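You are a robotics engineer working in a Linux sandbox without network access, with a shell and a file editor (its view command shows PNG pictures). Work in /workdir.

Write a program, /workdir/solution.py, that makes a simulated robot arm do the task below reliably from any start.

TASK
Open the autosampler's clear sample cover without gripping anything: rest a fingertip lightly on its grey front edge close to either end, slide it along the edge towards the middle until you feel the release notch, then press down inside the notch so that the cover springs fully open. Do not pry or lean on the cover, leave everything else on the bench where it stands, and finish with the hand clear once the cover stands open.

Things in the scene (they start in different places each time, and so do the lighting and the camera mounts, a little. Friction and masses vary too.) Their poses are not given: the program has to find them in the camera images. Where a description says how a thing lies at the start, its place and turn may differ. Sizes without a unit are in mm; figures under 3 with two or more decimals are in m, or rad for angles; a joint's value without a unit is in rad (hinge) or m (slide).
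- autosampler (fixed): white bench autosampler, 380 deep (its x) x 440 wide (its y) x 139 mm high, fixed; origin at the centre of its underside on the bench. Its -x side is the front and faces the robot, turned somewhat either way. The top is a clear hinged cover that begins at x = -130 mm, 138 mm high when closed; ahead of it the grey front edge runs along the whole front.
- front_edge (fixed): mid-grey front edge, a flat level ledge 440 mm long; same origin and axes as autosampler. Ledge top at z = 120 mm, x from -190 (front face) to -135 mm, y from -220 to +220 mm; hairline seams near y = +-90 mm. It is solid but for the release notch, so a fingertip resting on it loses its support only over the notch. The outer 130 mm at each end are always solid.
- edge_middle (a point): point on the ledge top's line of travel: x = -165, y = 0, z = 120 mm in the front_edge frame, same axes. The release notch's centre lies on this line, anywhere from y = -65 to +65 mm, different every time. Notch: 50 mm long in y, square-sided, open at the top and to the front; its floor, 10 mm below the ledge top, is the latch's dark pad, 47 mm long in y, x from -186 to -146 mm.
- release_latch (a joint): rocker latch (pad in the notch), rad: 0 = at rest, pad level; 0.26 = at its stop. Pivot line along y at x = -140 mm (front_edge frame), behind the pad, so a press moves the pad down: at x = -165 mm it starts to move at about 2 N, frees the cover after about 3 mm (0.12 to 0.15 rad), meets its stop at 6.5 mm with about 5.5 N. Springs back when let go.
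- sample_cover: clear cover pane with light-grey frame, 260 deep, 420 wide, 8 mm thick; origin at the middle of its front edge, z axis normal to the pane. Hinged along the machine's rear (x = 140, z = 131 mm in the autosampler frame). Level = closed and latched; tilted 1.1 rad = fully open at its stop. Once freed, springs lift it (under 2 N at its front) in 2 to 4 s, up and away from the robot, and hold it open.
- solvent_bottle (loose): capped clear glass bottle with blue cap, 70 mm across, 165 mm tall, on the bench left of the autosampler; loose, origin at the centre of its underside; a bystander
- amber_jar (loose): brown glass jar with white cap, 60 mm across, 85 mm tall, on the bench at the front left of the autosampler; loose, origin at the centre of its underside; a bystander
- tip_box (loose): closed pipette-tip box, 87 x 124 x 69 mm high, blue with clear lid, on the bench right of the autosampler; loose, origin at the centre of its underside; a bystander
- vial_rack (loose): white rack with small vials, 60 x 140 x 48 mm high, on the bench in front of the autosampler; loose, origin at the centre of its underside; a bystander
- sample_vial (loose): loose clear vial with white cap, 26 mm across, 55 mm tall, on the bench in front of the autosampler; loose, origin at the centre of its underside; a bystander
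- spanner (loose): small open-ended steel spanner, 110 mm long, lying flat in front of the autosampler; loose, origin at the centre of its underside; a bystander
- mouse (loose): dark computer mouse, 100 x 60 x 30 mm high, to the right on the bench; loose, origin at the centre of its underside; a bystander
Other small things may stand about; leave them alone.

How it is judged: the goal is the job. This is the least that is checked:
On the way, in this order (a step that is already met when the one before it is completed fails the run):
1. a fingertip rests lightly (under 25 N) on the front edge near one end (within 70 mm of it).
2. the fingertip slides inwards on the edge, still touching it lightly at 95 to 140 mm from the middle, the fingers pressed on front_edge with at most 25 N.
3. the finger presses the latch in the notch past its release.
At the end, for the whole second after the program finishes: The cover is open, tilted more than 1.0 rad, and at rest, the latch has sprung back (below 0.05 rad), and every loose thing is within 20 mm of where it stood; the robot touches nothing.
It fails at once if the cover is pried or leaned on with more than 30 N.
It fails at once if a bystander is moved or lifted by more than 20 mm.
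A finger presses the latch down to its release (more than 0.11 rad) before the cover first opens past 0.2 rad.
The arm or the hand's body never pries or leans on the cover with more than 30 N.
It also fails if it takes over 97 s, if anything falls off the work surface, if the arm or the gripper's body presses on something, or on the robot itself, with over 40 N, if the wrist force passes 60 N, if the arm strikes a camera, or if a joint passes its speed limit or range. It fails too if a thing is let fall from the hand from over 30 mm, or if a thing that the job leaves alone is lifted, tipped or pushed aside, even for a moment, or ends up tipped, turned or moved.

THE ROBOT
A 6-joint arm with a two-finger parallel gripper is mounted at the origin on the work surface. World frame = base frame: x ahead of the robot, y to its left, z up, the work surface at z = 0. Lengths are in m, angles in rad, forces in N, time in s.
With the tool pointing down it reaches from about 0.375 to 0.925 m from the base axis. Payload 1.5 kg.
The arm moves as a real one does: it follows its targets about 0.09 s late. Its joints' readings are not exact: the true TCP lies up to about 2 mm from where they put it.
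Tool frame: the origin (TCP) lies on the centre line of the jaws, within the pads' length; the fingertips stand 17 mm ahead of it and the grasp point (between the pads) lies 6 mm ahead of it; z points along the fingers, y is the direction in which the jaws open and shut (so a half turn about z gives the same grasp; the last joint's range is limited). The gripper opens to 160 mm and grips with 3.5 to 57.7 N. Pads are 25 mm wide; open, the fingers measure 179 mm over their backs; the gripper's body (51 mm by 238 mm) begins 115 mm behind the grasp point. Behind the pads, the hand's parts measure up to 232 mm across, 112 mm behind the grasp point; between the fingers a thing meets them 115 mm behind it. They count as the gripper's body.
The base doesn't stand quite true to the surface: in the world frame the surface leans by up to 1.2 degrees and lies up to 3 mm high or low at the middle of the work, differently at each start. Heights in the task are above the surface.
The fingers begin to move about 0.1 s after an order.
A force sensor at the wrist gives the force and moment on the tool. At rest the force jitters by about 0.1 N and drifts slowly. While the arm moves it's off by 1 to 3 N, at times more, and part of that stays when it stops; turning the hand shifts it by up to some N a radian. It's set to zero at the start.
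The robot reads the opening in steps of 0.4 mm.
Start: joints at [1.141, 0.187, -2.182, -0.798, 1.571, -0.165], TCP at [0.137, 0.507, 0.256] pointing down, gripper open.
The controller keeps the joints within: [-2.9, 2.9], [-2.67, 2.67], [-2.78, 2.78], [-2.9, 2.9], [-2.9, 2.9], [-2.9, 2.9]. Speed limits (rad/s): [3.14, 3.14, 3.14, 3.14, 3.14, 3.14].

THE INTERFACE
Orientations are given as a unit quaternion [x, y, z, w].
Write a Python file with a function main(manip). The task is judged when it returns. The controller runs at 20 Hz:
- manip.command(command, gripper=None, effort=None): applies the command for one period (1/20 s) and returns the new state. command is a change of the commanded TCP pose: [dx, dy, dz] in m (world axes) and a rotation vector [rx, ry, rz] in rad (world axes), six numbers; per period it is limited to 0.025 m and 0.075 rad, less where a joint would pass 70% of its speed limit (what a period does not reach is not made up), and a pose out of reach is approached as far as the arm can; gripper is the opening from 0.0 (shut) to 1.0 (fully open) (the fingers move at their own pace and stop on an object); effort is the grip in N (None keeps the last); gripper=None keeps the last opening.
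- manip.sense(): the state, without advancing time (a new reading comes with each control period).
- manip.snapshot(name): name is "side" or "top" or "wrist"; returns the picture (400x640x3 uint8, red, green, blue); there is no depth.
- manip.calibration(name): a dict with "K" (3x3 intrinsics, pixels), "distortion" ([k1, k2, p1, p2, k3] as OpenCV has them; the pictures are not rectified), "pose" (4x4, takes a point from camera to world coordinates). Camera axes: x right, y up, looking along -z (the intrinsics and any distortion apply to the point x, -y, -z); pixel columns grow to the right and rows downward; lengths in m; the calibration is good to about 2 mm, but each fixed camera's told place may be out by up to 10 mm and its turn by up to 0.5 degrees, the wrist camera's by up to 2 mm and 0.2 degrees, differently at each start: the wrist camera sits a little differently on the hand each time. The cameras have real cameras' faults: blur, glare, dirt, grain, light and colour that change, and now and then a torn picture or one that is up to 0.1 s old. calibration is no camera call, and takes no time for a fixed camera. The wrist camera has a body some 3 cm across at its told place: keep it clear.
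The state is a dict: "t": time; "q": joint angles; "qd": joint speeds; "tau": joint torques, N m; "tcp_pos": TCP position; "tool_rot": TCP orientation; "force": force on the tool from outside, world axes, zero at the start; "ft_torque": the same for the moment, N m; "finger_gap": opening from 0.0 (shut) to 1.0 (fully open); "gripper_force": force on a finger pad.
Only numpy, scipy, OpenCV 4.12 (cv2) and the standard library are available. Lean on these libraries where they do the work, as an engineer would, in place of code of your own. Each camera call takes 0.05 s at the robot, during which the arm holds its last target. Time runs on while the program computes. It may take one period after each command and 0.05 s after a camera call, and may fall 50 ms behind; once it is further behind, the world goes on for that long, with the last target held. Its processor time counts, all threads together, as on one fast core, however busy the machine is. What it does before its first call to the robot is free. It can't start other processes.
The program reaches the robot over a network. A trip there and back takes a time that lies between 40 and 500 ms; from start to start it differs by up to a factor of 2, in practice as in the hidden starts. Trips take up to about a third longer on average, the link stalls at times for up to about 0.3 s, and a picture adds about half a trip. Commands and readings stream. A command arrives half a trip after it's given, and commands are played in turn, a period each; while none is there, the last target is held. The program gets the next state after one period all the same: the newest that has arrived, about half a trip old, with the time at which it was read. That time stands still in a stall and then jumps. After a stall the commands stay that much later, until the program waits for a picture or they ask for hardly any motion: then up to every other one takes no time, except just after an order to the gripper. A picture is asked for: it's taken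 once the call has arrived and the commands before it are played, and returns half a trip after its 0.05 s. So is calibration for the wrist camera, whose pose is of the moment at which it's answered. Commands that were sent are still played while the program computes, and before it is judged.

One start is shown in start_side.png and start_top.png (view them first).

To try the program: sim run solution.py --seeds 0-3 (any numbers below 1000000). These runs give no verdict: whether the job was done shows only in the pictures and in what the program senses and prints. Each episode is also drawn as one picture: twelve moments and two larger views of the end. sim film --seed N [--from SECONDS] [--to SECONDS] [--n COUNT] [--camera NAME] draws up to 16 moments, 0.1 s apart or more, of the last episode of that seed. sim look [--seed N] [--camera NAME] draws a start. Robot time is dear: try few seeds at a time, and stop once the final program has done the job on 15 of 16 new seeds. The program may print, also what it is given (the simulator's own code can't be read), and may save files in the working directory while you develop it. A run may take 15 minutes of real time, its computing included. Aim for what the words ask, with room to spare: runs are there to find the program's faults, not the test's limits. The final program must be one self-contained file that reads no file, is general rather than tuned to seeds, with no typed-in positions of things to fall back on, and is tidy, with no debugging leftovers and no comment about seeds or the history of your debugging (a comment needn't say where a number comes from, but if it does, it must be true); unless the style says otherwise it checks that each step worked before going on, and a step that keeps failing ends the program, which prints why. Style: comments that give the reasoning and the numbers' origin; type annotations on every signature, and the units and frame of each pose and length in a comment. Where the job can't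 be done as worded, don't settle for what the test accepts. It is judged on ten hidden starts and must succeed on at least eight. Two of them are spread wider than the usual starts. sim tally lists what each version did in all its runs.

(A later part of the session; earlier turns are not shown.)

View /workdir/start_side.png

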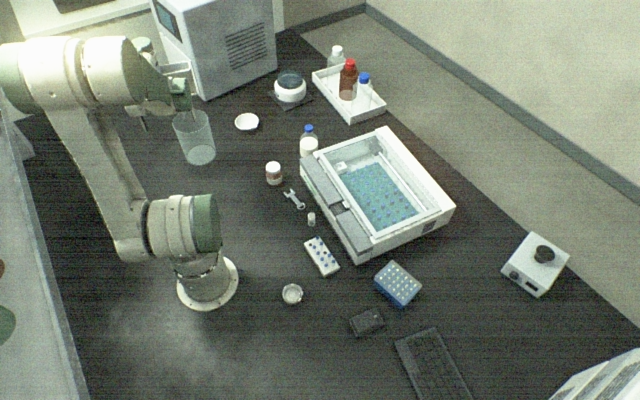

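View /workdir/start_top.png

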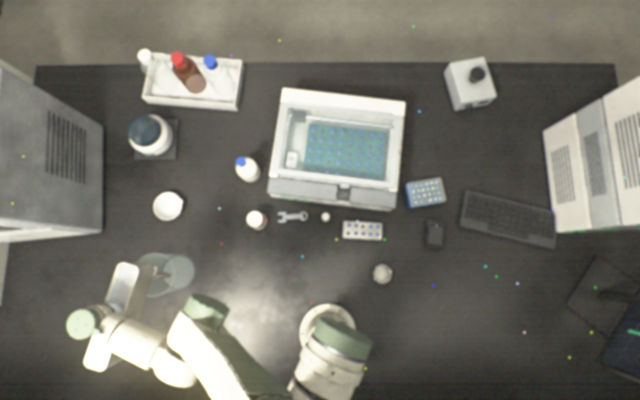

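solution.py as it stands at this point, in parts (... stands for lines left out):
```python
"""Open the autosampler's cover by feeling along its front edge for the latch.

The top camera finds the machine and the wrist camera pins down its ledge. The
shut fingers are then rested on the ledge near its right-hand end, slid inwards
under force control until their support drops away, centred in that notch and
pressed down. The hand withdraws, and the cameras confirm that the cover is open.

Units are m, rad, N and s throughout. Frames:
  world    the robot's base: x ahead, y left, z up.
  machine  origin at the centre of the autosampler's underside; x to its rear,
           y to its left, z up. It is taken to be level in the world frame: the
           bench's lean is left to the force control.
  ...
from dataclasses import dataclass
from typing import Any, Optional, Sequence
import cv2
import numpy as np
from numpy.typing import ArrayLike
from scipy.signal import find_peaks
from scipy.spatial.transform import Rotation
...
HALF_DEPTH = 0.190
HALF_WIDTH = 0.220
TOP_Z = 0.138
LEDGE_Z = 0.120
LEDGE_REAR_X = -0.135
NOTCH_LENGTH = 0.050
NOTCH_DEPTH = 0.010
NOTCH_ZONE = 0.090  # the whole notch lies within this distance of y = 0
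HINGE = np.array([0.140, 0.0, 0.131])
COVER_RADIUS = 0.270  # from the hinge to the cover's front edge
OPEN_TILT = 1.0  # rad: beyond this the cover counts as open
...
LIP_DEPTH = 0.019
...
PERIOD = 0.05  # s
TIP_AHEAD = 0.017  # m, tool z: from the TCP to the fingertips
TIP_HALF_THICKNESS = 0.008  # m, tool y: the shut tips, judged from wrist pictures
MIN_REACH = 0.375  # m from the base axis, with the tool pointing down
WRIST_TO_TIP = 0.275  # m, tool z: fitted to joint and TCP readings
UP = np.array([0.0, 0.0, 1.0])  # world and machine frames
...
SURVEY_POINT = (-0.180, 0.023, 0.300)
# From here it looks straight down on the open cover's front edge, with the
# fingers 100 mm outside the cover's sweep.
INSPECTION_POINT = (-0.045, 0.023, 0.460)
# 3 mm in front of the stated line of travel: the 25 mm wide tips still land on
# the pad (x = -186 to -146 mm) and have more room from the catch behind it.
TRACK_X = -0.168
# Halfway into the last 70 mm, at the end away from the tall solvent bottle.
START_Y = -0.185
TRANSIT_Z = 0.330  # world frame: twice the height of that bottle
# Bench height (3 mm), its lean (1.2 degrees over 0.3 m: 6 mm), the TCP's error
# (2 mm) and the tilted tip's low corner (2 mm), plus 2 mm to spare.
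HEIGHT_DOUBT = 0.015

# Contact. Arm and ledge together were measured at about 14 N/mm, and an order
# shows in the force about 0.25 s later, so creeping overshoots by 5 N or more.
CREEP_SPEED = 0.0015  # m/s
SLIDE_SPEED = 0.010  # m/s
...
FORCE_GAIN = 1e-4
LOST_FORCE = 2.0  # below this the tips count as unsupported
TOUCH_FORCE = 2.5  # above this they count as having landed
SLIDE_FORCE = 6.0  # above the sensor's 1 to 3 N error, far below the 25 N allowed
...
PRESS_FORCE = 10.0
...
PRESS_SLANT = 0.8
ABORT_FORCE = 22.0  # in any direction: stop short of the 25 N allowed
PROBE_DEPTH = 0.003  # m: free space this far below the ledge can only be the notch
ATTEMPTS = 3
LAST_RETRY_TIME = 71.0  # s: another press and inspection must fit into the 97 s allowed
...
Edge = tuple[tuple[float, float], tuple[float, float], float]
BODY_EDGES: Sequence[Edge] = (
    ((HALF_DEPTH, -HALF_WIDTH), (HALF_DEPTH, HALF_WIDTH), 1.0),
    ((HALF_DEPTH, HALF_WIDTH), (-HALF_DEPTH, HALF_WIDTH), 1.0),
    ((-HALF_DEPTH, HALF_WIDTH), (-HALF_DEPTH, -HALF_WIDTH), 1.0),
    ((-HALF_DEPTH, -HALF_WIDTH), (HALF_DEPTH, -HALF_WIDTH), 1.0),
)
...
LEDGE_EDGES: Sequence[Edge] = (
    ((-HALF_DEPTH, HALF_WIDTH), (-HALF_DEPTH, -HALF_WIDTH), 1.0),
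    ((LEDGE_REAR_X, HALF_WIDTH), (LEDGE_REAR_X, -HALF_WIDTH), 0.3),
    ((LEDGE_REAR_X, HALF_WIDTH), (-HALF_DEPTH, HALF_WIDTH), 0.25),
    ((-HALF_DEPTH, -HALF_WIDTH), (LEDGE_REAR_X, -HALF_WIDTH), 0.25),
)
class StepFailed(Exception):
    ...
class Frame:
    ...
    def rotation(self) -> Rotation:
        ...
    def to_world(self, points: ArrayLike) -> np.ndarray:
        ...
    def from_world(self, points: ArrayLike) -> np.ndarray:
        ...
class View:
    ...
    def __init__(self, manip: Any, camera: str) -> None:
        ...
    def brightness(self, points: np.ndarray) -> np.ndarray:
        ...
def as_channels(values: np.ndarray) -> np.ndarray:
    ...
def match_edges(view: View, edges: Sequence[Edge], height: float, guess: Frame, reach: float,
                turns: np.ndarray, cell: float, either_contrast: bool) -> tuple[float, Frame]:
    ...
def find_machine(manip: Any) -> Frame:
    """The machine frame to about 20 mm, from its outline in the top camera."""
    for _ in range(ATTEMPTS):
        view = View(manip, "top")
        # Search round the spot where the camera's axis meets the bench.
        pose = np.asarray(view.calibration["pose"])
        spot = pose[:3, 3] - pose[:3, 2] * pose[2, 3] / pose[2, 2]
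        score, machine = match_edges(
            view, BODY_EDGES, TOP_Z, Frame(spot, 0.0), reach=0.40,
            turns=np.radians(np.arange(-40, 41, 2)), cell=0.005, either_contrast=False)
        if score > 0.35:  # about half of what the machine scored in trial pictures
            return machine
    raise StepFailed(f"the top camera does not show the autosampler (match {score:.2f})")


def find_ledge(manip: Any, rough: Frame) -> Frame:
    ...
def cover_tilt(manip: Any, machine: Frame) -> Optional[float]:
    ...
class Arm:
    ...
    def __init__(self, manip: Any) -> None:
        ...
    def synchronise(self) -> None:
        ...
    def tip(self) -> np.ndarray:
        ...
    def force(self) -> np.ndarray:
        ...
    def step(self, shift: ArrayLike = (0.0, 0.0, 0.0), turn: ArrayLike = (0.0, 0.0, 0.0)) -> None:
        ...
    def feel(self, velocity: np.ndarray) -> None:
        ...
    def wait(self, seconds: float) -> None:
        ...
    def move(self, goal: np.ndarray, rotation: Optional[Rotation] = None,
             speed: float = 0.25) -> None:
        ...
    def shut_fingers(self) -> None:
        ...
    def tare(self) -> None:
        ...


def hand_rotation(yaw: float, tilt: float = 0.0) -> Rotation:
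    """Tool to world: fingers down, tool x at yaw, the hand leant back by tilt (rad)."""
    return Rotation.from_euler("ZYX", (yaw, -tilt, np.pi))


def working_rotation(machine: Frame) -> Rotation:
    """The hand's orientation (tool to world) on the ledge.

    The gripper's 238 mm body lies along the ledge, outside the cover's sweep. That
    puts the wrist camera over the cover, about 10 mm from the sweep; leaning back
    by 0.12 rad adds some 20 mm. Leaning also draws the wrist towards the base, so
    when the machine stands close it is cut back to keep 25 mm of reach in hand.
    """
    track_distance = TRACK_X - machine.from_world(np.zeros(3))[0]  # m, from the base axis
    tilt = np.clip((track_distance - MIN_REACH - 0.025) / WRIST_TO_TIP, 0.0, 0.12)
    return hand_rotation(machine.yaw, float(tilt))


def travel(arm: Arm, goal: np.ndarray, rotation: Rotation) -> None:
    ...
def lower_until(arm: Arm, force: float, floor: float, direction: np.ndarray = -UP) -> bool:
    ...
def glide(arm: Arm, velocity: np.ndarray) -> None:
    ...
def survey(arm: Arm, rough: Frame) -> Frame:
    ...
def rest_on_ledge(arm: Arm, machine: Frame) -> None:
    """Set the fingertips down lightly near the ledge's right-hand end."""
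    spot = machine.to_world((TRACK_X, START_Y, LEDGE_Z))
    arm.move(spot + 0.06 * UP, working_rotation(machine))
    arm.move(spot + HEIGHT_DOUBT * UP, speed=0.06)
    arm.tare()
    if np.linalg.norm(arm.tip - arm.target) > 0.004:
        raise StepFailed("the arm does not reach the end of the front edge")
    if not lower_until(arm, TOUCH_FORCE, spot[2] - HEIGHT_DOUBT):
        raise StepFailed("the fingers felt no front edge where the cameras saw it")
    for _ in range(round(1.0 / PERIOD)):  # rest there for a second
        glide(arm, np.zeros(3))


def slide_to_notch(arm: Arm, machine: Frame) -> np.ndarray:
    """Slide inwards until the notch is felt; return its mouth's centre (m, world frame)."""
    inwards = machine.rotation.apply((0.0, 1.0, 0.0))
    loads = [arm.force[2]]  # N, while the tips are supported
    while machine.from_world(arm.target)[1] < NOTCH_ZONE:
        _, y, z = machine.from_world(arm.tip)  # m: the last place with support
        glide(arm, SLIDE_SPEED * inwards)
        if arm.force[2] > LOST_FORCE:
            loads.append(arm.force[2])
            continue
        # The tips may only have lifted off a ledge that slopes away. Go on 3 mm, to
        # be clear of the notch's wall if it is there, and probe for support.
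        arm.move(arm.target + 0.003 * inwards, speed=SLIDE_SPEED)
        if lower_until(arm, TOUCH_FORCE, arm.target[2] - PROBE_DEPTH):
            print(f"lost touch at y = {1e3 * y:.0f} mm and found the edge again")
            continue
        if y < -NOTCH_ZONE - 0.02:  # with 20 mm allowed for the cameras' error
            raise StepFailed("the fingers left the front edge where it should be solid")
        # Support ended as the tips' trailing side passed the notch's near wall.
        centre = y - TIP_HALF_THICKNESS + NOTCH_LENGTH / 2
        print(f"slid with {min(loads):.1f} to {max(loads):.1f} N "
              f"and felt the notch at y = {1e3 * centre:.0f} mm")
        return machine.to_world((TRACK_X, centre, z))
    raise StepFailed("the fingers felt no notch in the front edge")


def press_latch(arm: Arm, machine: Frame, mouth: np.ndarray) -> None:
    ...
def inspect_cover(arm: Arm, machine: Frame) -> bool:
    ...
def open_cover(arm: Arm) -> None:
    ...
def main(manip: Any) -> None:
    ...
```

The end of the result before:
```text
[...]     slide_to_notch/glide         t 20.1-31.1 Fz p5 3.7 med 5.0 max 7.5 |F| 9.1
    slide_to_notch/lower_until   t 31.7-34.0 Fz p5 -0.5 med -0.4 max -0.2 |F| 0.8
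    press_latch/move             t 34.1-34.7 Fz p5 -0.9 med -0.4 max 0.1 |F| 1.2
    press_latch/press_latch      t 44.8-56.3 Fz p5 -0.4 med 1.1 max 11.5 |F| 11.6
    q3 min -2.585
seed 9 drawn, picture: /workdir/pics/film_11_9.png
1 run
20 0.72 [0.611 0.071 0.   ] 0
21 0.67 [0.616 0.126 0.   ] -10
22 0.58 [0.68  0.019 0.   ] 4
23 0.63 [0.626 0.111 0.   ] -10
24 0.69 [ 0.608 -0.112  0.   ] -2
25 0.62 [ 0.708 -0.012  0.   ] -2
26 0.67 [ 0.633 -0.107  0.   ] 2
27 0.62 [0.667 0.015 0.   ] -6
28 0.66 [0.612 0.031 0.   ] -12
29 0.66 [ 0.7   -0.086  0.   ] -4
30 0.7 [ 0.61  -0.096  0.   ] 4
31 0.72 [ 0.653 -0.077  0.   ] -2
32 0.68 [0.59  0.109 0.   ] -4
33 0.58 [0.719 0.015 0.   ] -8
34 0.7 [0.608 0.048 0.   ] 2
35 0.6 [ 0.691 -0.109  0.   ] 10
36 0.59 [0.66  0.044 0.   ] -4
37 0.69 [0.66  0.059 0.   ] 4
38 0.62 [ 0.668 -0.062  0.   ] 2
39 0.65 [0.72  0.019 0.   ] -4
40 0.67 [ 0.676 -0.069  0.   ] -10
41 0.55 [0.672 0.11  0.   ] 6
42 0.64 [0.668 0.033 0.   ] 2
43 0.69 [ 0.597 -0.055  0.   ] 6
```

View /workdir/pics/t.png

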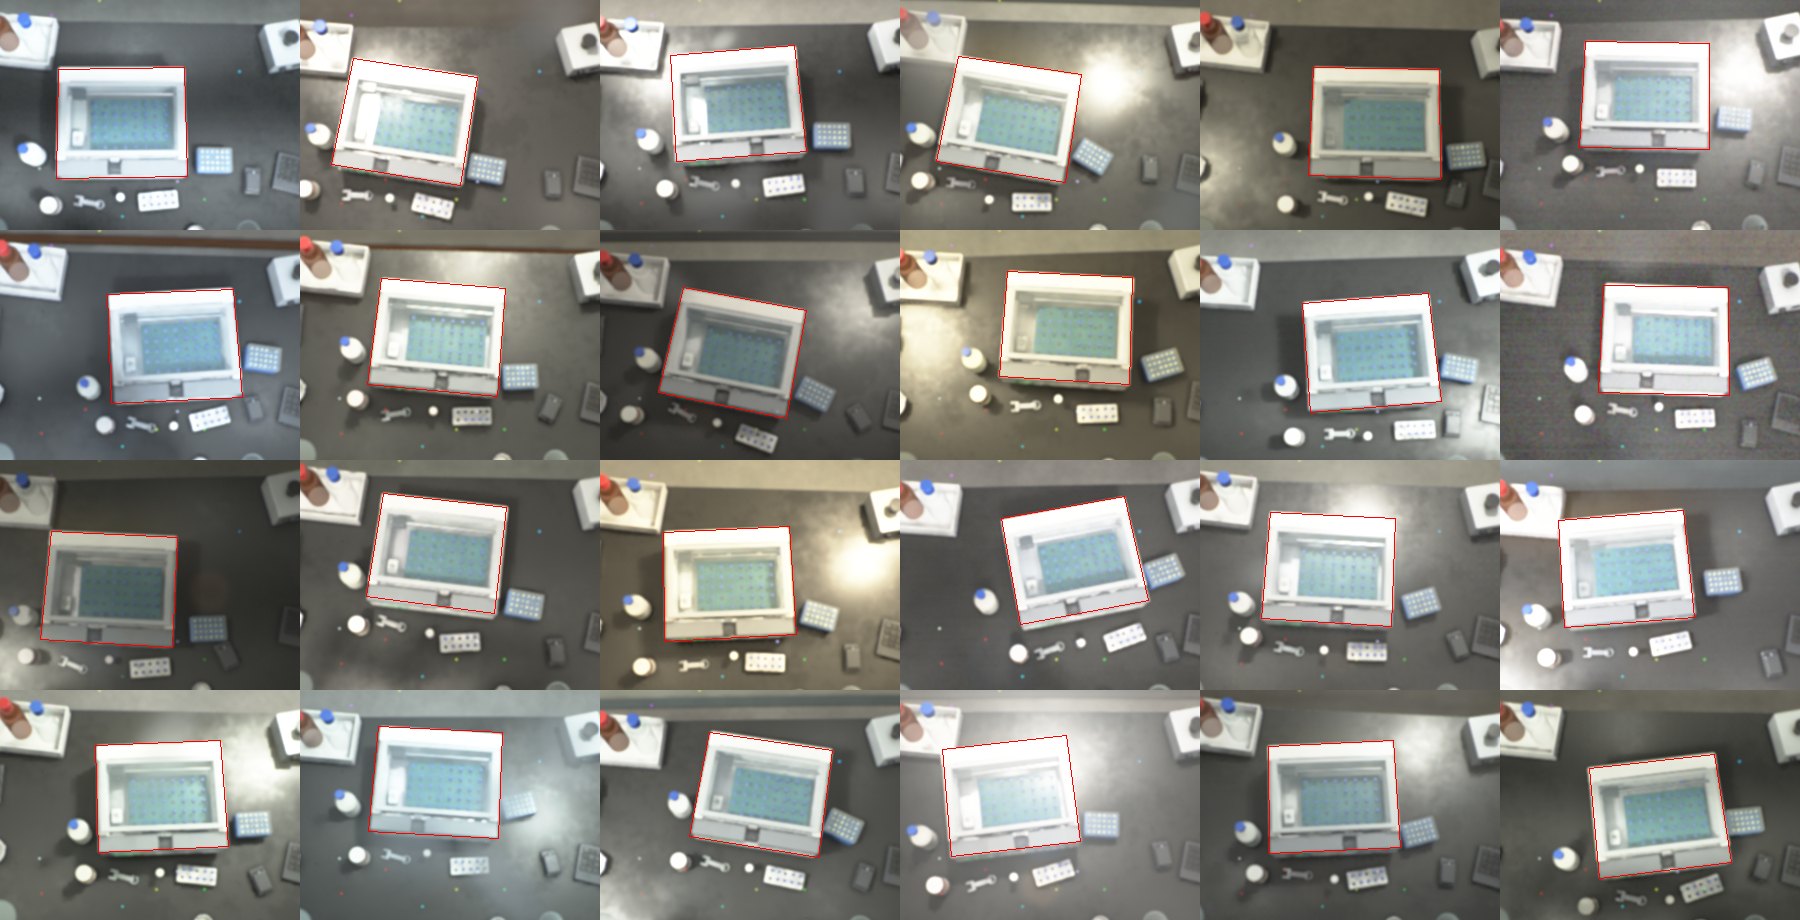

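```bash
cd /workdir; cat > ed.py <<'E'
s=open('solution.py').read()
def rep(a,b):
    global s
    assert s.count(a)==1,a
    s=s.replace(a,b)
rep('''near its right-hand end, slid inwards
under force control until their support drops away, centred in that notch and
pressed down. The hand withdraws, and the cameras confirm that the cover is open.''','''near one end, slid inwards under force
control until their support drops away, centred in that notch and pressed down.
The hand withdraws, and the wrist camera confirms that the cover is open.''')
rep('''# Halfway into the last 70 mm, at the end away from the tall solvent bottle.
START_Y = -0.185
TRANSIT_Z = 0.330  # world frame: twice the height of that bottle
''','''START_Y = 0.185  # to either side: halfway into the ledge's last 70 mm
TRANSIT_Z = 0.330  # world frame: twice the height of the solvent bottle
''')
rep('''def working_rotation(''','''def starting_side(machine: Frame) -> float:
    """The sign of machine y at the end to start from.

    It is the end farther from the base: the nearer one can lie inside MIN_REACH.
    """
    return 1.0 if machine.from_world(np.zeros(3))[1] < 0 else -1.0


def working_rotation(''')
rep('''    track_distance = TRACK_X - machine.from_world(np.zeros(3))[0]  # m, from the base axis
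    tilt = np.clip((track_distance - ''','''    base_x, base_y, _ = machine.from_world(np.zeros(3))
    # m: the closest that the slide can come to the base axis
    nearest = np.hypot(TRACK_X - base_x, max(abs(base_y) - NOTCH_ZONE, 0.0))
    tilt = np.clip((nearest - ''')
rep("near the ledge's right-hand end.","near one end of the ledge.")
rep("(TRACK_X, START_Y, LEDGE_Z)","(TRACK_X, starting_side(machine) * START_Y, LEDGE_Z)")
rep('''    inwards = machine.rotation.apply((0.0, 1.0, 0.0))
''','''    side = starting_side(machine)
    inwards = machine.rotation.apply((0.0, -side, 0.0))  # world axes
''')
rep("while machine.from_world(arm.target)[1] < NOTCH_ZONE:","while side * machine.from_world(arm.target)[1] > -NOTCH_ZONE:")
rep("if y < -NOTCH_ZONE - 0.02:","if side * y > NOTCH_ZONE + 0.02:")
rep("centre = y - TIP_HALF_THICKNESS + NOTCH_LENGTH / 2","centre = y - side * (NOTCH_LENGTH / 2 - TIP_HALF_THICKNESS)")
rep('''f"slid with {min(loads):.1f} to {max(loads):.1f} N "
              f"and felt''','''f"slid from y = {1e3 * side * START_Y:.0f} mm with {min(loads):.1f} to "
              f"{max(loads):.1f} N and felt''')
rep("# m: the last place with support","# m, machine frame: last place with support")
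rep("if score > 0.35:","if score > 0.3:")
open('solution.py','w').write(s)
E
python3 ed.py; cat solution.py; sim run solution.py --seeds 100-103
```

```text
"""Open the autosampler's cover by feeling along its front edge for the latch.

The top camera finds the machine and the wrist camera pins down its ledge. The
shut fingers are then rested on the ledge near one end, slid inwards under force
control until their support drops away, centred in that notch and pressed down.
The hand withdraws, and the wrist camera confirms that the cover is open.

Units are m, rad, N and s throughout. Frames:
  world    the robot's base: x ahead, y left, z up.
  machine  origin at the centre of the autosampler's underside; x to its rear,
           y to its left, z up. It is taken to be level in the world frame: the
           bench's lean is left to the force control.
  tool     origin at the TCP; z along the fingers, y along the jaws' travel.
"""

from dataclasses import dataclass
from typing import Any, Optional, Sequence

import cv2
import numpy as np
from numpy.typing import ArrayLike
from scipy.signal import find_peaks
from scipy.spatial.transform import Rotation

# The machine, from the task's description (m, machine frame).
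HALF_DEPTH = 0.190
HALF_WIDTH = 0.220
TOP_Z = 0.138
LEDGE_Z = 0.120
LEDGE_REAR_X = -0.135
NOTCH_LENGTH = 0.050
NOTCH_DEPTH = 0.010
NOTCH_ZONE = 0.090  # the whole notch lies within this distance of y = 0
HINGE = np.array([0.140, 0.0, 0.131])
COVER_RADIUS = 0.270  # from the hinge to the cover's front edge
OPEN_TILT = 1.0  # rad: beyond this the cover counts as open
# Not in the description: a lip hangs this far (m) below the cover's front edge,
# as measured in wrist pictures.
LIP_DEPTH = 0.019

# The robot.
PERIOD = 0.05  # s
TIP_AHEAD = 0.017  # m, tool z: from the TCP to the fingertips
TIP_HALF_THICKNESS = 0.008  # m, tool y: the shut tips, judged from wrist pictures
MIN_REACH = 0.375  # m from the base axis, with the tool pointing down
WRIST_TO_TIP = 0.275  # m, tool z: fitted to joint and TCP readings
UP = np.array([0.0, 0.0, 1.0])  # world and machine frames

# Where the fingertips go (m, machine frame).
# From here the wrist camera sees the whole ledge, clear of the fingers.
SURVEY_POINT = (-0.180, 0.023, 0.300)
# From here it looks straight down on the open cover's front edge, with the
# fingers 100 mm outside the cover's sweep.
INSPECTION_POINT = (-0.045, 0.023, 0.460)
# 3 mm in front of the stated line of travel: the 25 mm wide tips still land on
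# the pad (x = -186 to -146 mm) and have more room from the catch behind it.
TRACK_X = -0.168
START_Y = 0.185  # to either side: halfway into the ledge's last 70 mm
TRANSIT_Z = 0.330  # world frame: twice the height of the solvent bottle
# Bench height (3 mm), its lean (1.2 degrees over 0.3 m: 6 mm), the TCP's error
# (2 mm) and the tilted tip's low corner (2 mm), plus 2 mm to spare.
HEIGHT_DOUBT = 0.015

# Contact. Arm and ledge together were measured at about 14 N/mm, and an order
# shows in the force about 0.25 s later, so creeping overshoots by 5 N or more.
CREEP_SPEED = 0.0015  # m/s
SLIDE_SPEED = 0.010  # m/s
# m/s per N. It makes a loop of 1.4 rad/s, stable with three times that delay,
# which follows a 1.2 degree slope at SLIDE_SPEED with an error of about 2 N.
FORCE_GAIN = 1e-4
LOST_FORCE = 2.0  # below this the tips count as unsupported
TOUCH_FORCE = 2.5  # above this they count as having landed
SLIDE_FORCE = 6.0  # above the sensor's 1 to 3 N error, far below the 25 N allowed
# The latch's stop takes 5.5 N at 25 mm from the pivot, and so about 7 N at the
# 20 mm or so where the tips' rear corner bears on it.
PRESS_FORCE = 10.0
# The pad swings forwards as it sinks, and under a plumb press friction nearly
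# jams it. So the tips go along: this far forwards for each unit of descent.
PRESS_SLANT = 0.8
ABORT_FORCE = 22.0  # in any direction: stop short of the 25 N allowed
PROBE_DEPTH = 0.003  # m: free space this far below the ledge can only be the notch

ATTEMPTS = 3
LAST_RETRY_TIME = 71.0  # s: another press and inspection must fit into the 97 s allowed

# An edge in plan view: two ends (m, machine x and y) and a weight. Seen from
# above, the brighter side is on the left when going from the first end.
Edge = tuple[tuple[float, float], tuple[float, float], float]

BODY_EDGES: Sequence[Edge] = (
    ((HALF_DEPTH, -HALF_WIDTH), (HALF_DEPTH, HALF_WIDTH), 1.0),
    ((HALF_DEPTH, HALF_WIDTH), (-HALF_DEPTH, HALF_WIDTH), 1.0),
    ((-HALF_DEPTH, HALF_WIDTH), (-HALF_DEPTH, -HALF_WIDTH), 1.0),
    ((-HALF_DEPTH, -HALF_WIDTH), (HALF_DEPTH, -HALF_WIDTH), 1.0),
)
# The front edge counts most: the cover's frame, just behind, muddles the rear one.
LEDGE_EDGES: Sequence[Edge] = (
    ((-HALF_DEPTH, HALF_WIDTH), (-HALF_DEPTH, -HALF_WIDTH), 1.0),
    ((LEDGE_REAR_X, HALF_WIDTH), (LEDGE_REAR_X, -HALF_WIDTH), 0.3),
    ((LEDGE_REAR_X, HALF_WIDTH), (-HALF_DEPTH, HALF_WIDTH), 0.25),
    ((-HALF_DEPTH, -HALF_WIDTH), (LEDGE_REAR_X, -HALF_WIDTH), 0.25),
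)


class StepFailed(Exception):
    """A step did not work; the message says why."""


@dataclass(frozen=True)
class Frame:
    """A level frame: its origin (m, world frame) and its turn about z (rad)."""

    origin: np.ndarray
    yaw: float

    @property
    def rotation(self) -> Rotation:
        return Rotation.from_euler("z", self.yaw)

    def to_world(self, points: ArrayLike) -> np.ndarray:
        """Points (..., 3), m, from this frame to the world frame."""
        return np.asarray(points) @ self.rotation.as_matrix().T + self.origin

    def from_world(self, points: ArrayLike) -> np.ndarray:
        """Points (..., 3), m, from the world frame to this frame."""
        return (np.asarray(points) - self.origin) @ self.rotation.as_matrix()


# ---------------------------------------------------------------------- seeing


class View:
    """What one camera sees of a still scene, with its calibration."""

    def __init__(self, manip: Any, camera: str) -> None:
        # The median of three drops a torn or old picture and lessens the grain.
        pictures = [cv2.cvtColor(manip.snapshot(camera), cv2.COLOR_RGB2GRAY) for _ in range(3)]
        self.grey = np.median(pictures, axis=0).astype(np.float32)
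        self.calibration = manip.calibration(camera)

    def brightness(self, points: np.ndarray) -> np.ndarray:
        """Grey levels at which points (rows, columns, 3), m, world frame, appear."""
        pose = np.asarray(self.calibration["pose"])
        in_camera = (points.reshape(-1, 3) - pose[:3, 3]) @ pose[:3, :3] * (1, -1, -1)
        pixels, _ = cv2.projectPoints(
            in_camera, np.zeros(3), np.zeros(3),
            np.asarray(self.calibration["K"]), np.asarray(self.calibration["distortion"]))
        pixels = pixels.reshape(*points.shape[:2], 2).astype(np.float32)
        return cv2.remap(self.grey, pixels, None, cv2.INTER_LINEAR,
                         borderMode=cv2.BORDER_REPLICATE)


def as_channels(values: np.ndarray) -> np.ndarray:
    """A complex array as a two-channel picture."""
    return np.dstack([values.real, values.imag]).astype(np.float32)


def match_edges(view: View, edges: Sequence[Edge], height: float, guess: Frame, reach: float,
                turns: np.ndarray, cell: float, either_contrast: bool) -> tuple[float, Frame]:
    """Lay the edges on the picture; return the best score (at most 1) and its frame.

    The picture is redrawn as a plan of the plane z = height (m, world frame) in
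    squares of size cell (m). The search covers shifts of about +-reach (m) and
    the given turns (rad) from the guess. Plan vectors are complex, x + iy.
    """
    per_edge = 200
    ends = np.array([[complex(*first), complex(*last)] for first, last, _ in edges])
    points = np.linspace(ends[:, 0], ends[:, 1], per_edge, axis=1).ravel()
    normals = np.repeat(1j * np.exp(1j * np.angle(ends[:, 1] - ends[:, 0])), per_edge)
    weights = np.repeat([weight for _, _, weight in edges], per_edge)

    xs = np.arange(points.real.min() - reach, points.real.max() + reach, cell)
    ys = np.arange(points.imag.min() - reach, points.imag.max() + reach, cell)
    grid = np.dstack(np.broadcast_arrays(xs[:, None], ys[None, :], height))
    plan = cv2.GaussianBlur(view.brightness(guess.to_world(grid)), (0, 0), 1.2)
    along_x, along_y = np.gradient(plan)
    gradient = along_x + 1j * along_y
    # Strong edges saturate, so that their direction counts and not the lighting.
    gradient /= np.abs(gradient) + np.percentile(np.abs(gradient), 85) + 1e-6
    # Squaring makes opposite directions alike.
    power = 2 if either_contrast else 1
    field = as_channels(gradient ** power)

    fits = []
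    for turn in turns:
        spin = np.exp(1j * turn)
        turned = points * spin
        corner = complex(turned.real.min(), turned.imag.min())
        cells = np.round((turned - corner) / cell)
        rows, columns = cells.real.astype(int), cells.imag.astype(int)
        template = np.zeros((rows.max() + 1, columns.max() + 1), complex)
        np.add.at(template, (rows, columns), (normals * spin) ** power * weights / weights.sum())
        scores = cv2.matchTemplate(field, as_channels(template), cv2.TM_CCORR)
        _, score, _, (column, row) = cv2.minMaxLoc(scores)
        origin = guess.to_world((xs[row] - corner.real, ys[column] - corner.imag, 0.0))
        fits.append((score, Frame(origin, guess.yaw + turn)))
    return max(fits, key=lambda fit: fit[0])


def find_machine(manip: Any) -> Frame:
    """The machine frame to about 20 mm, from its outline in the top camera."""
    for _ in range(ATTEMPTS):
        view = View(manip, "top")
        # Search round the spot where the camera's axis meets the bench.
        pose = np.asarray(view.calibration["pose"])
        spot = pose[:3, 3] - pose[:3, 2] * pose[2, 3] / pose[2, 2]
        score, machine = match_edges(
            view, BODY_EDGES, TOP_Z, Frame(spot, 0.0), reach=0.40,
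            turns=np.radians(np.arange(-40, 41, 2)), cell=0.005, either_contrast=False)
        if score > 0.3:  # about half of what the machine scored in trial pictures
            return machine
    raise StepFailed(f"the top camera does not show the autosampler (match {score:.2f})")


def find_ledge(manip: Any, rough: Frame) -> Frame:
    """The machine frame to a few mm at the ledge, from the wrist camera above it."""
    for _ in range(ATTEMPTS):
        # The reach covers the top camera's error but not the ledge's 55 mm depth,
        # so its two long edges can't be swapped. Glare can make the bench outshine
        # the ledge, hence either contrast.
        score, machine = match_edges(
            View(manip, "wrist"), LEDGE_EDGES, LEDGE_Z, rough, reach=0.035,
            turns=np.radians(np.arange(-4, 4.1, 0.2)), cell=0.001, either_contrast=True)
        if score > 0.15:  # under half of what the ledge scored in trial pictures
            return machine
    raise StepFailed(f"the wrist camera does not show the front edge (match {score:.2f})")


def cover_tilt(manip: Any, machine: Frame) -> Optional[float]:
    """The cover's tilt (rad) as seen from INSPECTION_POINT; None if it is not up.

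    From there the light lip of a cover that is open, or nearly so, lies across the
    darker vial tray, which has no long straight edges of its own.
    """
    angles = np.arange(0.85, 1.10, 0.004)  # rad about the hinge: where to seek the lip
    arc = HINGE + COVER_RADIUS * np.column_stack([-np.cos(angles), 0 * angles, np.sin(angles)])
    over_tray = np.linspace((0.0, -0.06, 0.0), (0.0, 0.04, 0.0), 80)  # m, machine axes
    strip = View(manip, "wrist").brightness(machine.to_world(arc[:, None] + over_tray[None, :]))
    # The median along the lip plays down the vials' caps: in trial pictures they
    # rose by up to 3% of the mean grey level a row, and the lip by about 18%.
    rise = np.median(np.gradient(cv2.GaussianBlur(strip, (0, 0), 1.5), axis=0), axis=1)
    peaks, _ = find_peaks(rise, height=0.06 * strip.mean())
    return float(angles[peaks[0]] + LIP_DEPTH / COVER_RADIUS) if len(peaks) else None


# ---------------------------------------------------------------------- moving


class Arm:
    """Moves the fingertips, keeping count of the pose that has been commanded."""

    def __init__(self, manip: Any) -> None:
        self.manip = manip
        self.force_zero = np.zeros(3)  # N, world axes
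        self.repeats = 0  # periods for which no new reading has come
        self.synchronise()

    def synchronise(self) -> None:
        """With the arm at rest, take its measured pose as the commanded one."""
        self.state = self.manip.sense()
        self.rotation = Rotation.from_quat(self.state["tool_rot"])  # tool to world
        self.target = self.tip  # m, world frame: where the fingertips are told to be

    @property
    def tip(self) -> np.ndarray:
        """The fingertips' measured place (m, world frame)."""
        ahead = Rotation.from_quat(self.state["tool_rot"]).apply((0.0, 0.0, TIP_AHEAD))
        return np.asarray(self.state["tcp_pos"]) + ahead

    @property
    def force(self) -> np.ndarray:
        """The force on the tool since the last tare (N, world axes)."""
        return np.asarray(self.state["force"]) - self.force_zero

    def step(self, shift: ArrayLike = (0.0, 0.0, 0.0), turn: ArrayLike = (0.0, 0.0, 0.0)) -> None:
        """One period: shift the tips (m) and turn about them (rad), in world axes."""
        rotation = Rotation.from_rotvec(turn) * self.rotation
        swing = (rotation.as_matrix() - self.rotation.as_matrix())[:, 2] * TIP_AHEAD
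        state = self.manip.command(np.concatenate([np.asarray(shift) - swing, turn]))
        self.repeats = self.repeats + 1 if state["t"] == self.state["t"] else 0
        self.state, self.rotation, self.target = state, rotation, self.target + shift

    def feel(self, velocity: np.ndarray) -> None:
        """One period at velocity (m/s, world axes), in or near contact."""
        if np.linalg.norm(self.force) > ABORT_FORCE:
            raise StepFailed(f"the fingers met {np.linalg.norm(self.force):.0f} N")
        # Moves sent during a stall of the link would pile up and be played blind.
        stalled = self.repeats >= 2
        self.step(np.zeros(3) if stalled else velocity * PERIOD)

    def wait(self, seconds: float) -> None:
        for _ in range(round(seconds / PERIOD)):
            self.step()

    def move(self, goal: np.ndarray, rotation: Optional[Rotation] = None,
             speed: float = 0.25) -> None:
        """Take the tips straight to goal (m, world frame), peaking at speed (m/s).

        On the way the hand turns to rotation (tool to world), at up to 0.8 rad/s.
        """
        shift = goal - self.target
        turn = np.zeros(3) if rotation is None else (rotation * self.rotation.inv()).as_rotvec()
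        # A cubic ease peaks at 1.5 times its mean speed.
        seconds = 1.5 * max(np.linalg.norm(shift) / speed, np.linalg.norm(turn) / 0.8, 0.2)
        phase = np.linspace(0.0, 1.0, round(seconds / PERIOD) + 1)
        for share in np.diff(3 * phase ** 2 - 2 * phase ** 3):
            self.step(share * shift, share * turn)

    def shut_fingers(self) -> None:
        """Bring the two fingertips together, so that they fit in the notch as one."""
        self.state = self.manip.command(np.zeros(6), gripper=0.0, effort=30.0)

    def tare(self) -> None:
        """Let the arm settle, touching nothing, and take the mean force as zero."""
        self.wait(0.6)
        readings = []
        for _ in range(6):
            self.step()
            readings.append(self.state["force"])
        self.force_zero = np.mean(readings, axis=0)


def hand_rotation(yaw: float, tilt: float = 0.0) -> Rotation:
    """Tool to world: fingers down, tool x at yaw, the hand leant back by tilt (rad)."""
    return Rotation.from_euler("ZYX", (yaw, -tilt, np.pi))


def starting_side(machine: Frame) -> float:
    """The sign of machine y at the end to start from.

    It is the end farther from the base: the nearer one can lie inside MIN_REACH.
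    """
    return 1.0 if machine.from_world(np.zeros(3))[1] < 0 else -1.0


def working_rotation(machine: Frame) -> Rotation:
    """The hand's orientation (tool to world) on the ledge.

    The gripper's 238 mm body lies along the ledge, outside the cover's sweep. That
    puts the wrist camera over the cover, about 10 mm from the sweep; leaning back
    by 0.12 rad adds some 20 mm. Leaning also draws the wrist towards the base, so
    when the machine stands close it is cut back to keep 25 mm of reach in hand.
    """
    base_x, base_y, _ = machine.from_world(np.zeros(3))
    # m: the closest that the slide can come to the base axis
    nearest = np.hypot(TRACK_X - base_x, max(abs(base_y) - NOTCH_ZONE, 0.0))
    tilt = np.clip((nearest - MIN_REACH - 0.025) / WRIST_TO_TIP, 0.0, 0.12)
    return hand_rotation(machine.yaw, float(tilt))


def travel(arm: Arm, goal: np.ndarray, rotation: Rotation) -> None:
    """Go to goal (m, world frame) above the things on the bench and round the base."""
    arm.move(np.append(arm.target[:2], TRANSIT_Z))
    ends = np.array([arm.target[:2], goal[:2]])
    via = ends.mean(axis=0)
    via *= np.linalg.norm(ends, axis=1).mean() / np.linalg.norm(via)
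    arm.move(np.append(via, TRANSIT_Z), Rotation.concatenate([arm.rotation, rotation]).mean())
    arm.move(goal, rotation)


def lower_until(arm: Arm, force: float, floor: float, direction: np.ndarray = -UP) -> bool:
    """Creep along direction (world axes); True at force (N), False at floor (m, world z)."""
    while arm.force[2] < force:
        if arm.target[2] <= floor:
            arm.wait(0.4)  # the readings run behind the orders
            return bool(arm.force[2] >= force)
        arm.feel(CREEP_SPEED * direction)
    return True


def glide(arm: Arm, velocity: np.ndarray) -> None:
    """One period at a level velocity (m/s, world axes), bearing down with SLIDE_FORCE."""
    arm.feel(velocity + FORCE_GAIN * (arm.force[2] - SLIDE_FORCE) * UP)


# --------------------------------------------------------------------- the job


def survey(arm: Arm, rough: Frame) -> Frame:
    """Bring the shut hand over the ledge and return the refined machine frame."""
    arm.shut_fingers()
    travel(arm, rough.to_world(SURVEY_POINT), hand_rotation(rough.yaw))
    arm.wait(0.5)
    machine = find_ledge(arm.manip, rough)
    # The arm starts some mm off its commanded pose and closes the gap once it moves.
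    arm.synchronise()
    if arm.state["finger_gap"] > 0.03:
        raise StepFailed("the fingers did not shut")
    print(f"the autosampler is at x = {machine.origin[0]:.3f} m, y = {machine.origin[1]:.3f} m, "
          f"turned {machine.yaw:.2f} rad")
    return machine


def rest_on_ledge(arm: Arm, machine: Frame) -> None:
    """Set the fingertips down lightly near one end of the ledge."""
    spot = machine.to_world((TRACK_X, starting_side(machine) * START_Y, LEDGE_Z))
    arm.move(spot + 0.06 * UP, working_rotation(machine))
    arm.move(spot + HEIGHT_DOUBT * UP, speed=0.06)
    arm.tare()
    if np.linalg.norm(arm.tip - arm.target) > 0.004:
        raise StepFailed("the arm does not reach the end of the front edge")
    if not lower_until(arm, TOUCH_FORCE, spot[2] - HEIGHT_DOUBT):
        raise StepFailed("the fingers felt no front edge where the cameras saw it")
    for _ in range(round(1.0 / PERIOD)):  # rest there for a second
        glide(arm, np.zeros(3))


def slide_to_notch(arm: Arm, machine: Frame) -> np.ndarray:
    """Slide inwards until the notch is felt; return its mouth's centre (m, world frame)."""
    side = starting_side(machine)
    inwards = machine.rotation.apply((0.0, -side, 0.0))  # world axes
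    loads = [arm.force[2]]  # N, while the tips are supported
    while side * machine.from_world(arm.target)[1] > -NOTCH_ZONE:
        _, y, z = machine.from_world(arm.tip)  # m, machine frame: last place with support
        glide(arm, SLIDE_SPEED * inwards)
        if arm.force[2] > LOST_FORCE:
            loads.append(arm.force[2])
            continue
        # The tips may only have lifted off a ledge that slopes away. Go on 3 mm, to
        # be clear of the notch's wall if it is there, and probe for support.
        arm.move(arm.target + 0.003 * inwards, speed=SLIDE_SPEED)
        if lower_until(arm, TOUCH_FORCE, arm.target[2] - PROBE_DEPTH):
            print(f"lost touch at y = {1e3 * y:.0f} mm and found the edge again")
            continue
        if side * y > NOTCH_ZONE + 0.02:  # with 20 mm allowed for the cameras' error
            raise StepFailed("the fingers left the front edge where it should be solid")
        # Support ended as the tips' trailing side passed the notch's near wall.
        centre = y - side * (NOTCH_LENGTH / 2 - TIP_HALF_THICKNESS)
        print(f"slid from y = {1e3 * side * START_Y:.0f} mm with {min(loads):.1f} to "
              f"{max(loads):.1f} N and felt the notch at y = {1e3 * centre:.0f} mm")
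        return machine.to_world((TRACK_X, centre, z))
    raise StepFailed("the fingers felt no notch in the front edge")


def press_latch(arm: Arm, machine: Frame, mouth: np.ndarray) -> None:
    """Press the pad below the notch's mouth (m, world frame) to its stop and lift out."""
    arm.move(mouth - PROBE_DEPTH * UP, speed=0.03)
    arm.move(mouth - (NOTCH_DEPTH - 0.003) * UP, speed=0.01)
    # Even the pad's front edge sinks only 12 mm, so there is nothing to gain below that.
    if not lower_until(arm, PRESS_FORCE, mouth[2] - NOTCH_DEPTH - 0.012,
                       machine.rotation.apply((-PRESS_SLANT, 0.0, -1.0))):
        raise StepFailed("the fingers did not feel the latch meet its stop")
    arm.wait(1.0)  # the cover must rise past the catch before that springs back
    print(f"pressed the pad {1e3 * (mouth[2] - NOTCH_DEPTH - arm.tip[2]):.1f} mm down "
          f"with {arm.force[2]:.1f} N")
    arm.move(arm.target + 0.03 * UP, speed=0.06)


def inspect_cover(arm: Arm, machine: Frame) -> bool:
    """Look whether the cover stands open, and park the hand high above the ledge."""
    # Straight up, every part of the hand only gains distance from the cover's sweep.
    park = np.append(arm.target[:2], INSPECTION_POINT[2])  # m, world frame
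    arm.move(park)
    arm.move(machine.to_world(INSPECTION_POINT), hand_rotation(machine.yaw))
    for _ in range(ATTEMPTS):
        arm.wait(0.4)
        tilt = cover_tilt(arm.manip, machine)
        print("the cover is not raised" if tilt is None else f"the cover is at {tilt:.2f} rad")
        is_open = tilt is not None and tilt > OPEN_TILT
        if is_open:
            break
    arm.move(park)
    return is_open


def open_cover(arm: Arm) -> None:
    """Do the job from start to finish, or raise StepFailed."""
    machine = survey(arm, find_machine(arm.manip))
    rest_on_ledge(arm, machine)
    mouth = slide_to_notch(arm, machine)
    press_latch(arm, machine, mouth)
    while not inspect_cover(arm, machine):
        if arm.state["t"] > LAST_RETRY_TIME:
            raise StepFailed("pressing the latch did not open the cover")
        arm.move(mouth + 0.015 * UP, working_rotation(machine))
        arm.tare()
        press_latch(arm, machine, mouth)


def main(manip: Any) -> None:
    arm = Arm(manip)
    try:
        open_cover(arm)
    except StepFailed as failure:
        print(f"giving up: {failure}")
        arm.move(np.append(arm.target[:2], max(arm.target[2], TRANSIT_Z)), speed=0.15)
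seed 100: ran (57.58 s, 0.37 s of it while the program computed)
  peaks (forces smoothed over 0.04 s; joint_speed as a share of its limit): {'wrist_N': 11.85, 'joint_speed': 0.32}
  printed:
    the autosampler is at x = 0.663 m, y = 0.018 m, turned -0.18 rad
    slid from y = 185 mm with 3.9 to 7.4 N and felt the notch at y = 23 mm
    pressed the pad 9.0 mm down with 12.0 N
    the cover is at 1.11 rad
seed 101: ran (66.07 s, 0.38 s of it while the program computed)
  peaks (forces smoothed over 0.04 s; joint_speed as a share of its limit): {'wrist_N': 12.19, 'joint_speed': 0.41}
  printed:
    the autosampler is at x = 0.606 m, y = -0.019 m, turned 0.04 rad
    slid from y = -185 mm with 2.4 to 8.0 N and felt the notch at y = 62 mm
    pressed the pad 9.0 mm down with 12.5 N
    the cover is at 1.08 rad
seed 102: ran (52.6 s, 0.35 s of it while the program computed)
  peaks (forces smoothed over 0.04 s; joint_speed as a share of its limit): {'wrist_N': 12.18, 'joint_speed': 0.4}
  printed:
    the autosampler is at x = 0.599 m, y = -0.020 m, turned -0.07 rad
    slid from y = 185 mm with 3.5 to 9.8 N and felt the notch at y = 64 mm
    pressed the pad 8.5 mm down with 12.4 N
    the cover is at 1.10 rad
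seed 103: ran (63.67 s, 0.38 s of it while the program computed)
  peaks (forces smoothed over 0.04 s; joint_speed as a share of its limit): {'wrist_N': 14.26, 'joint_speed': 0.4}
  printed:
    the autosampler is at x = 0.586 m, y = 0.075 m, turned 0.15 rad
    slid from y = -185 mm with 2.7 to 12.3 N and felt the notch at y = 29 mm
    pressed the pad 7.5 mm down with 12.9 N
    the cover is at 1.08 rad
seed 100 drawn, picture: /workdir/pics/film_15_100.png
seed 101 drawn, picture: /workdir/pics/film_15_101.png
seed 102 drawn, picture: /workdir/pics/film_15_102.png
seed 103 drawn, picture: /workdir/pics/film_15_103.png
4 run
```

View /workdir/pics/film_15_102.png

```bash
cd /workdir; p=$(sim film --seed 100 --from 19 --to 52 --n 16 --camera wrist | cut -d' ' -f2); cp $p pics/w.png
```

View /workdir/pics/w.png

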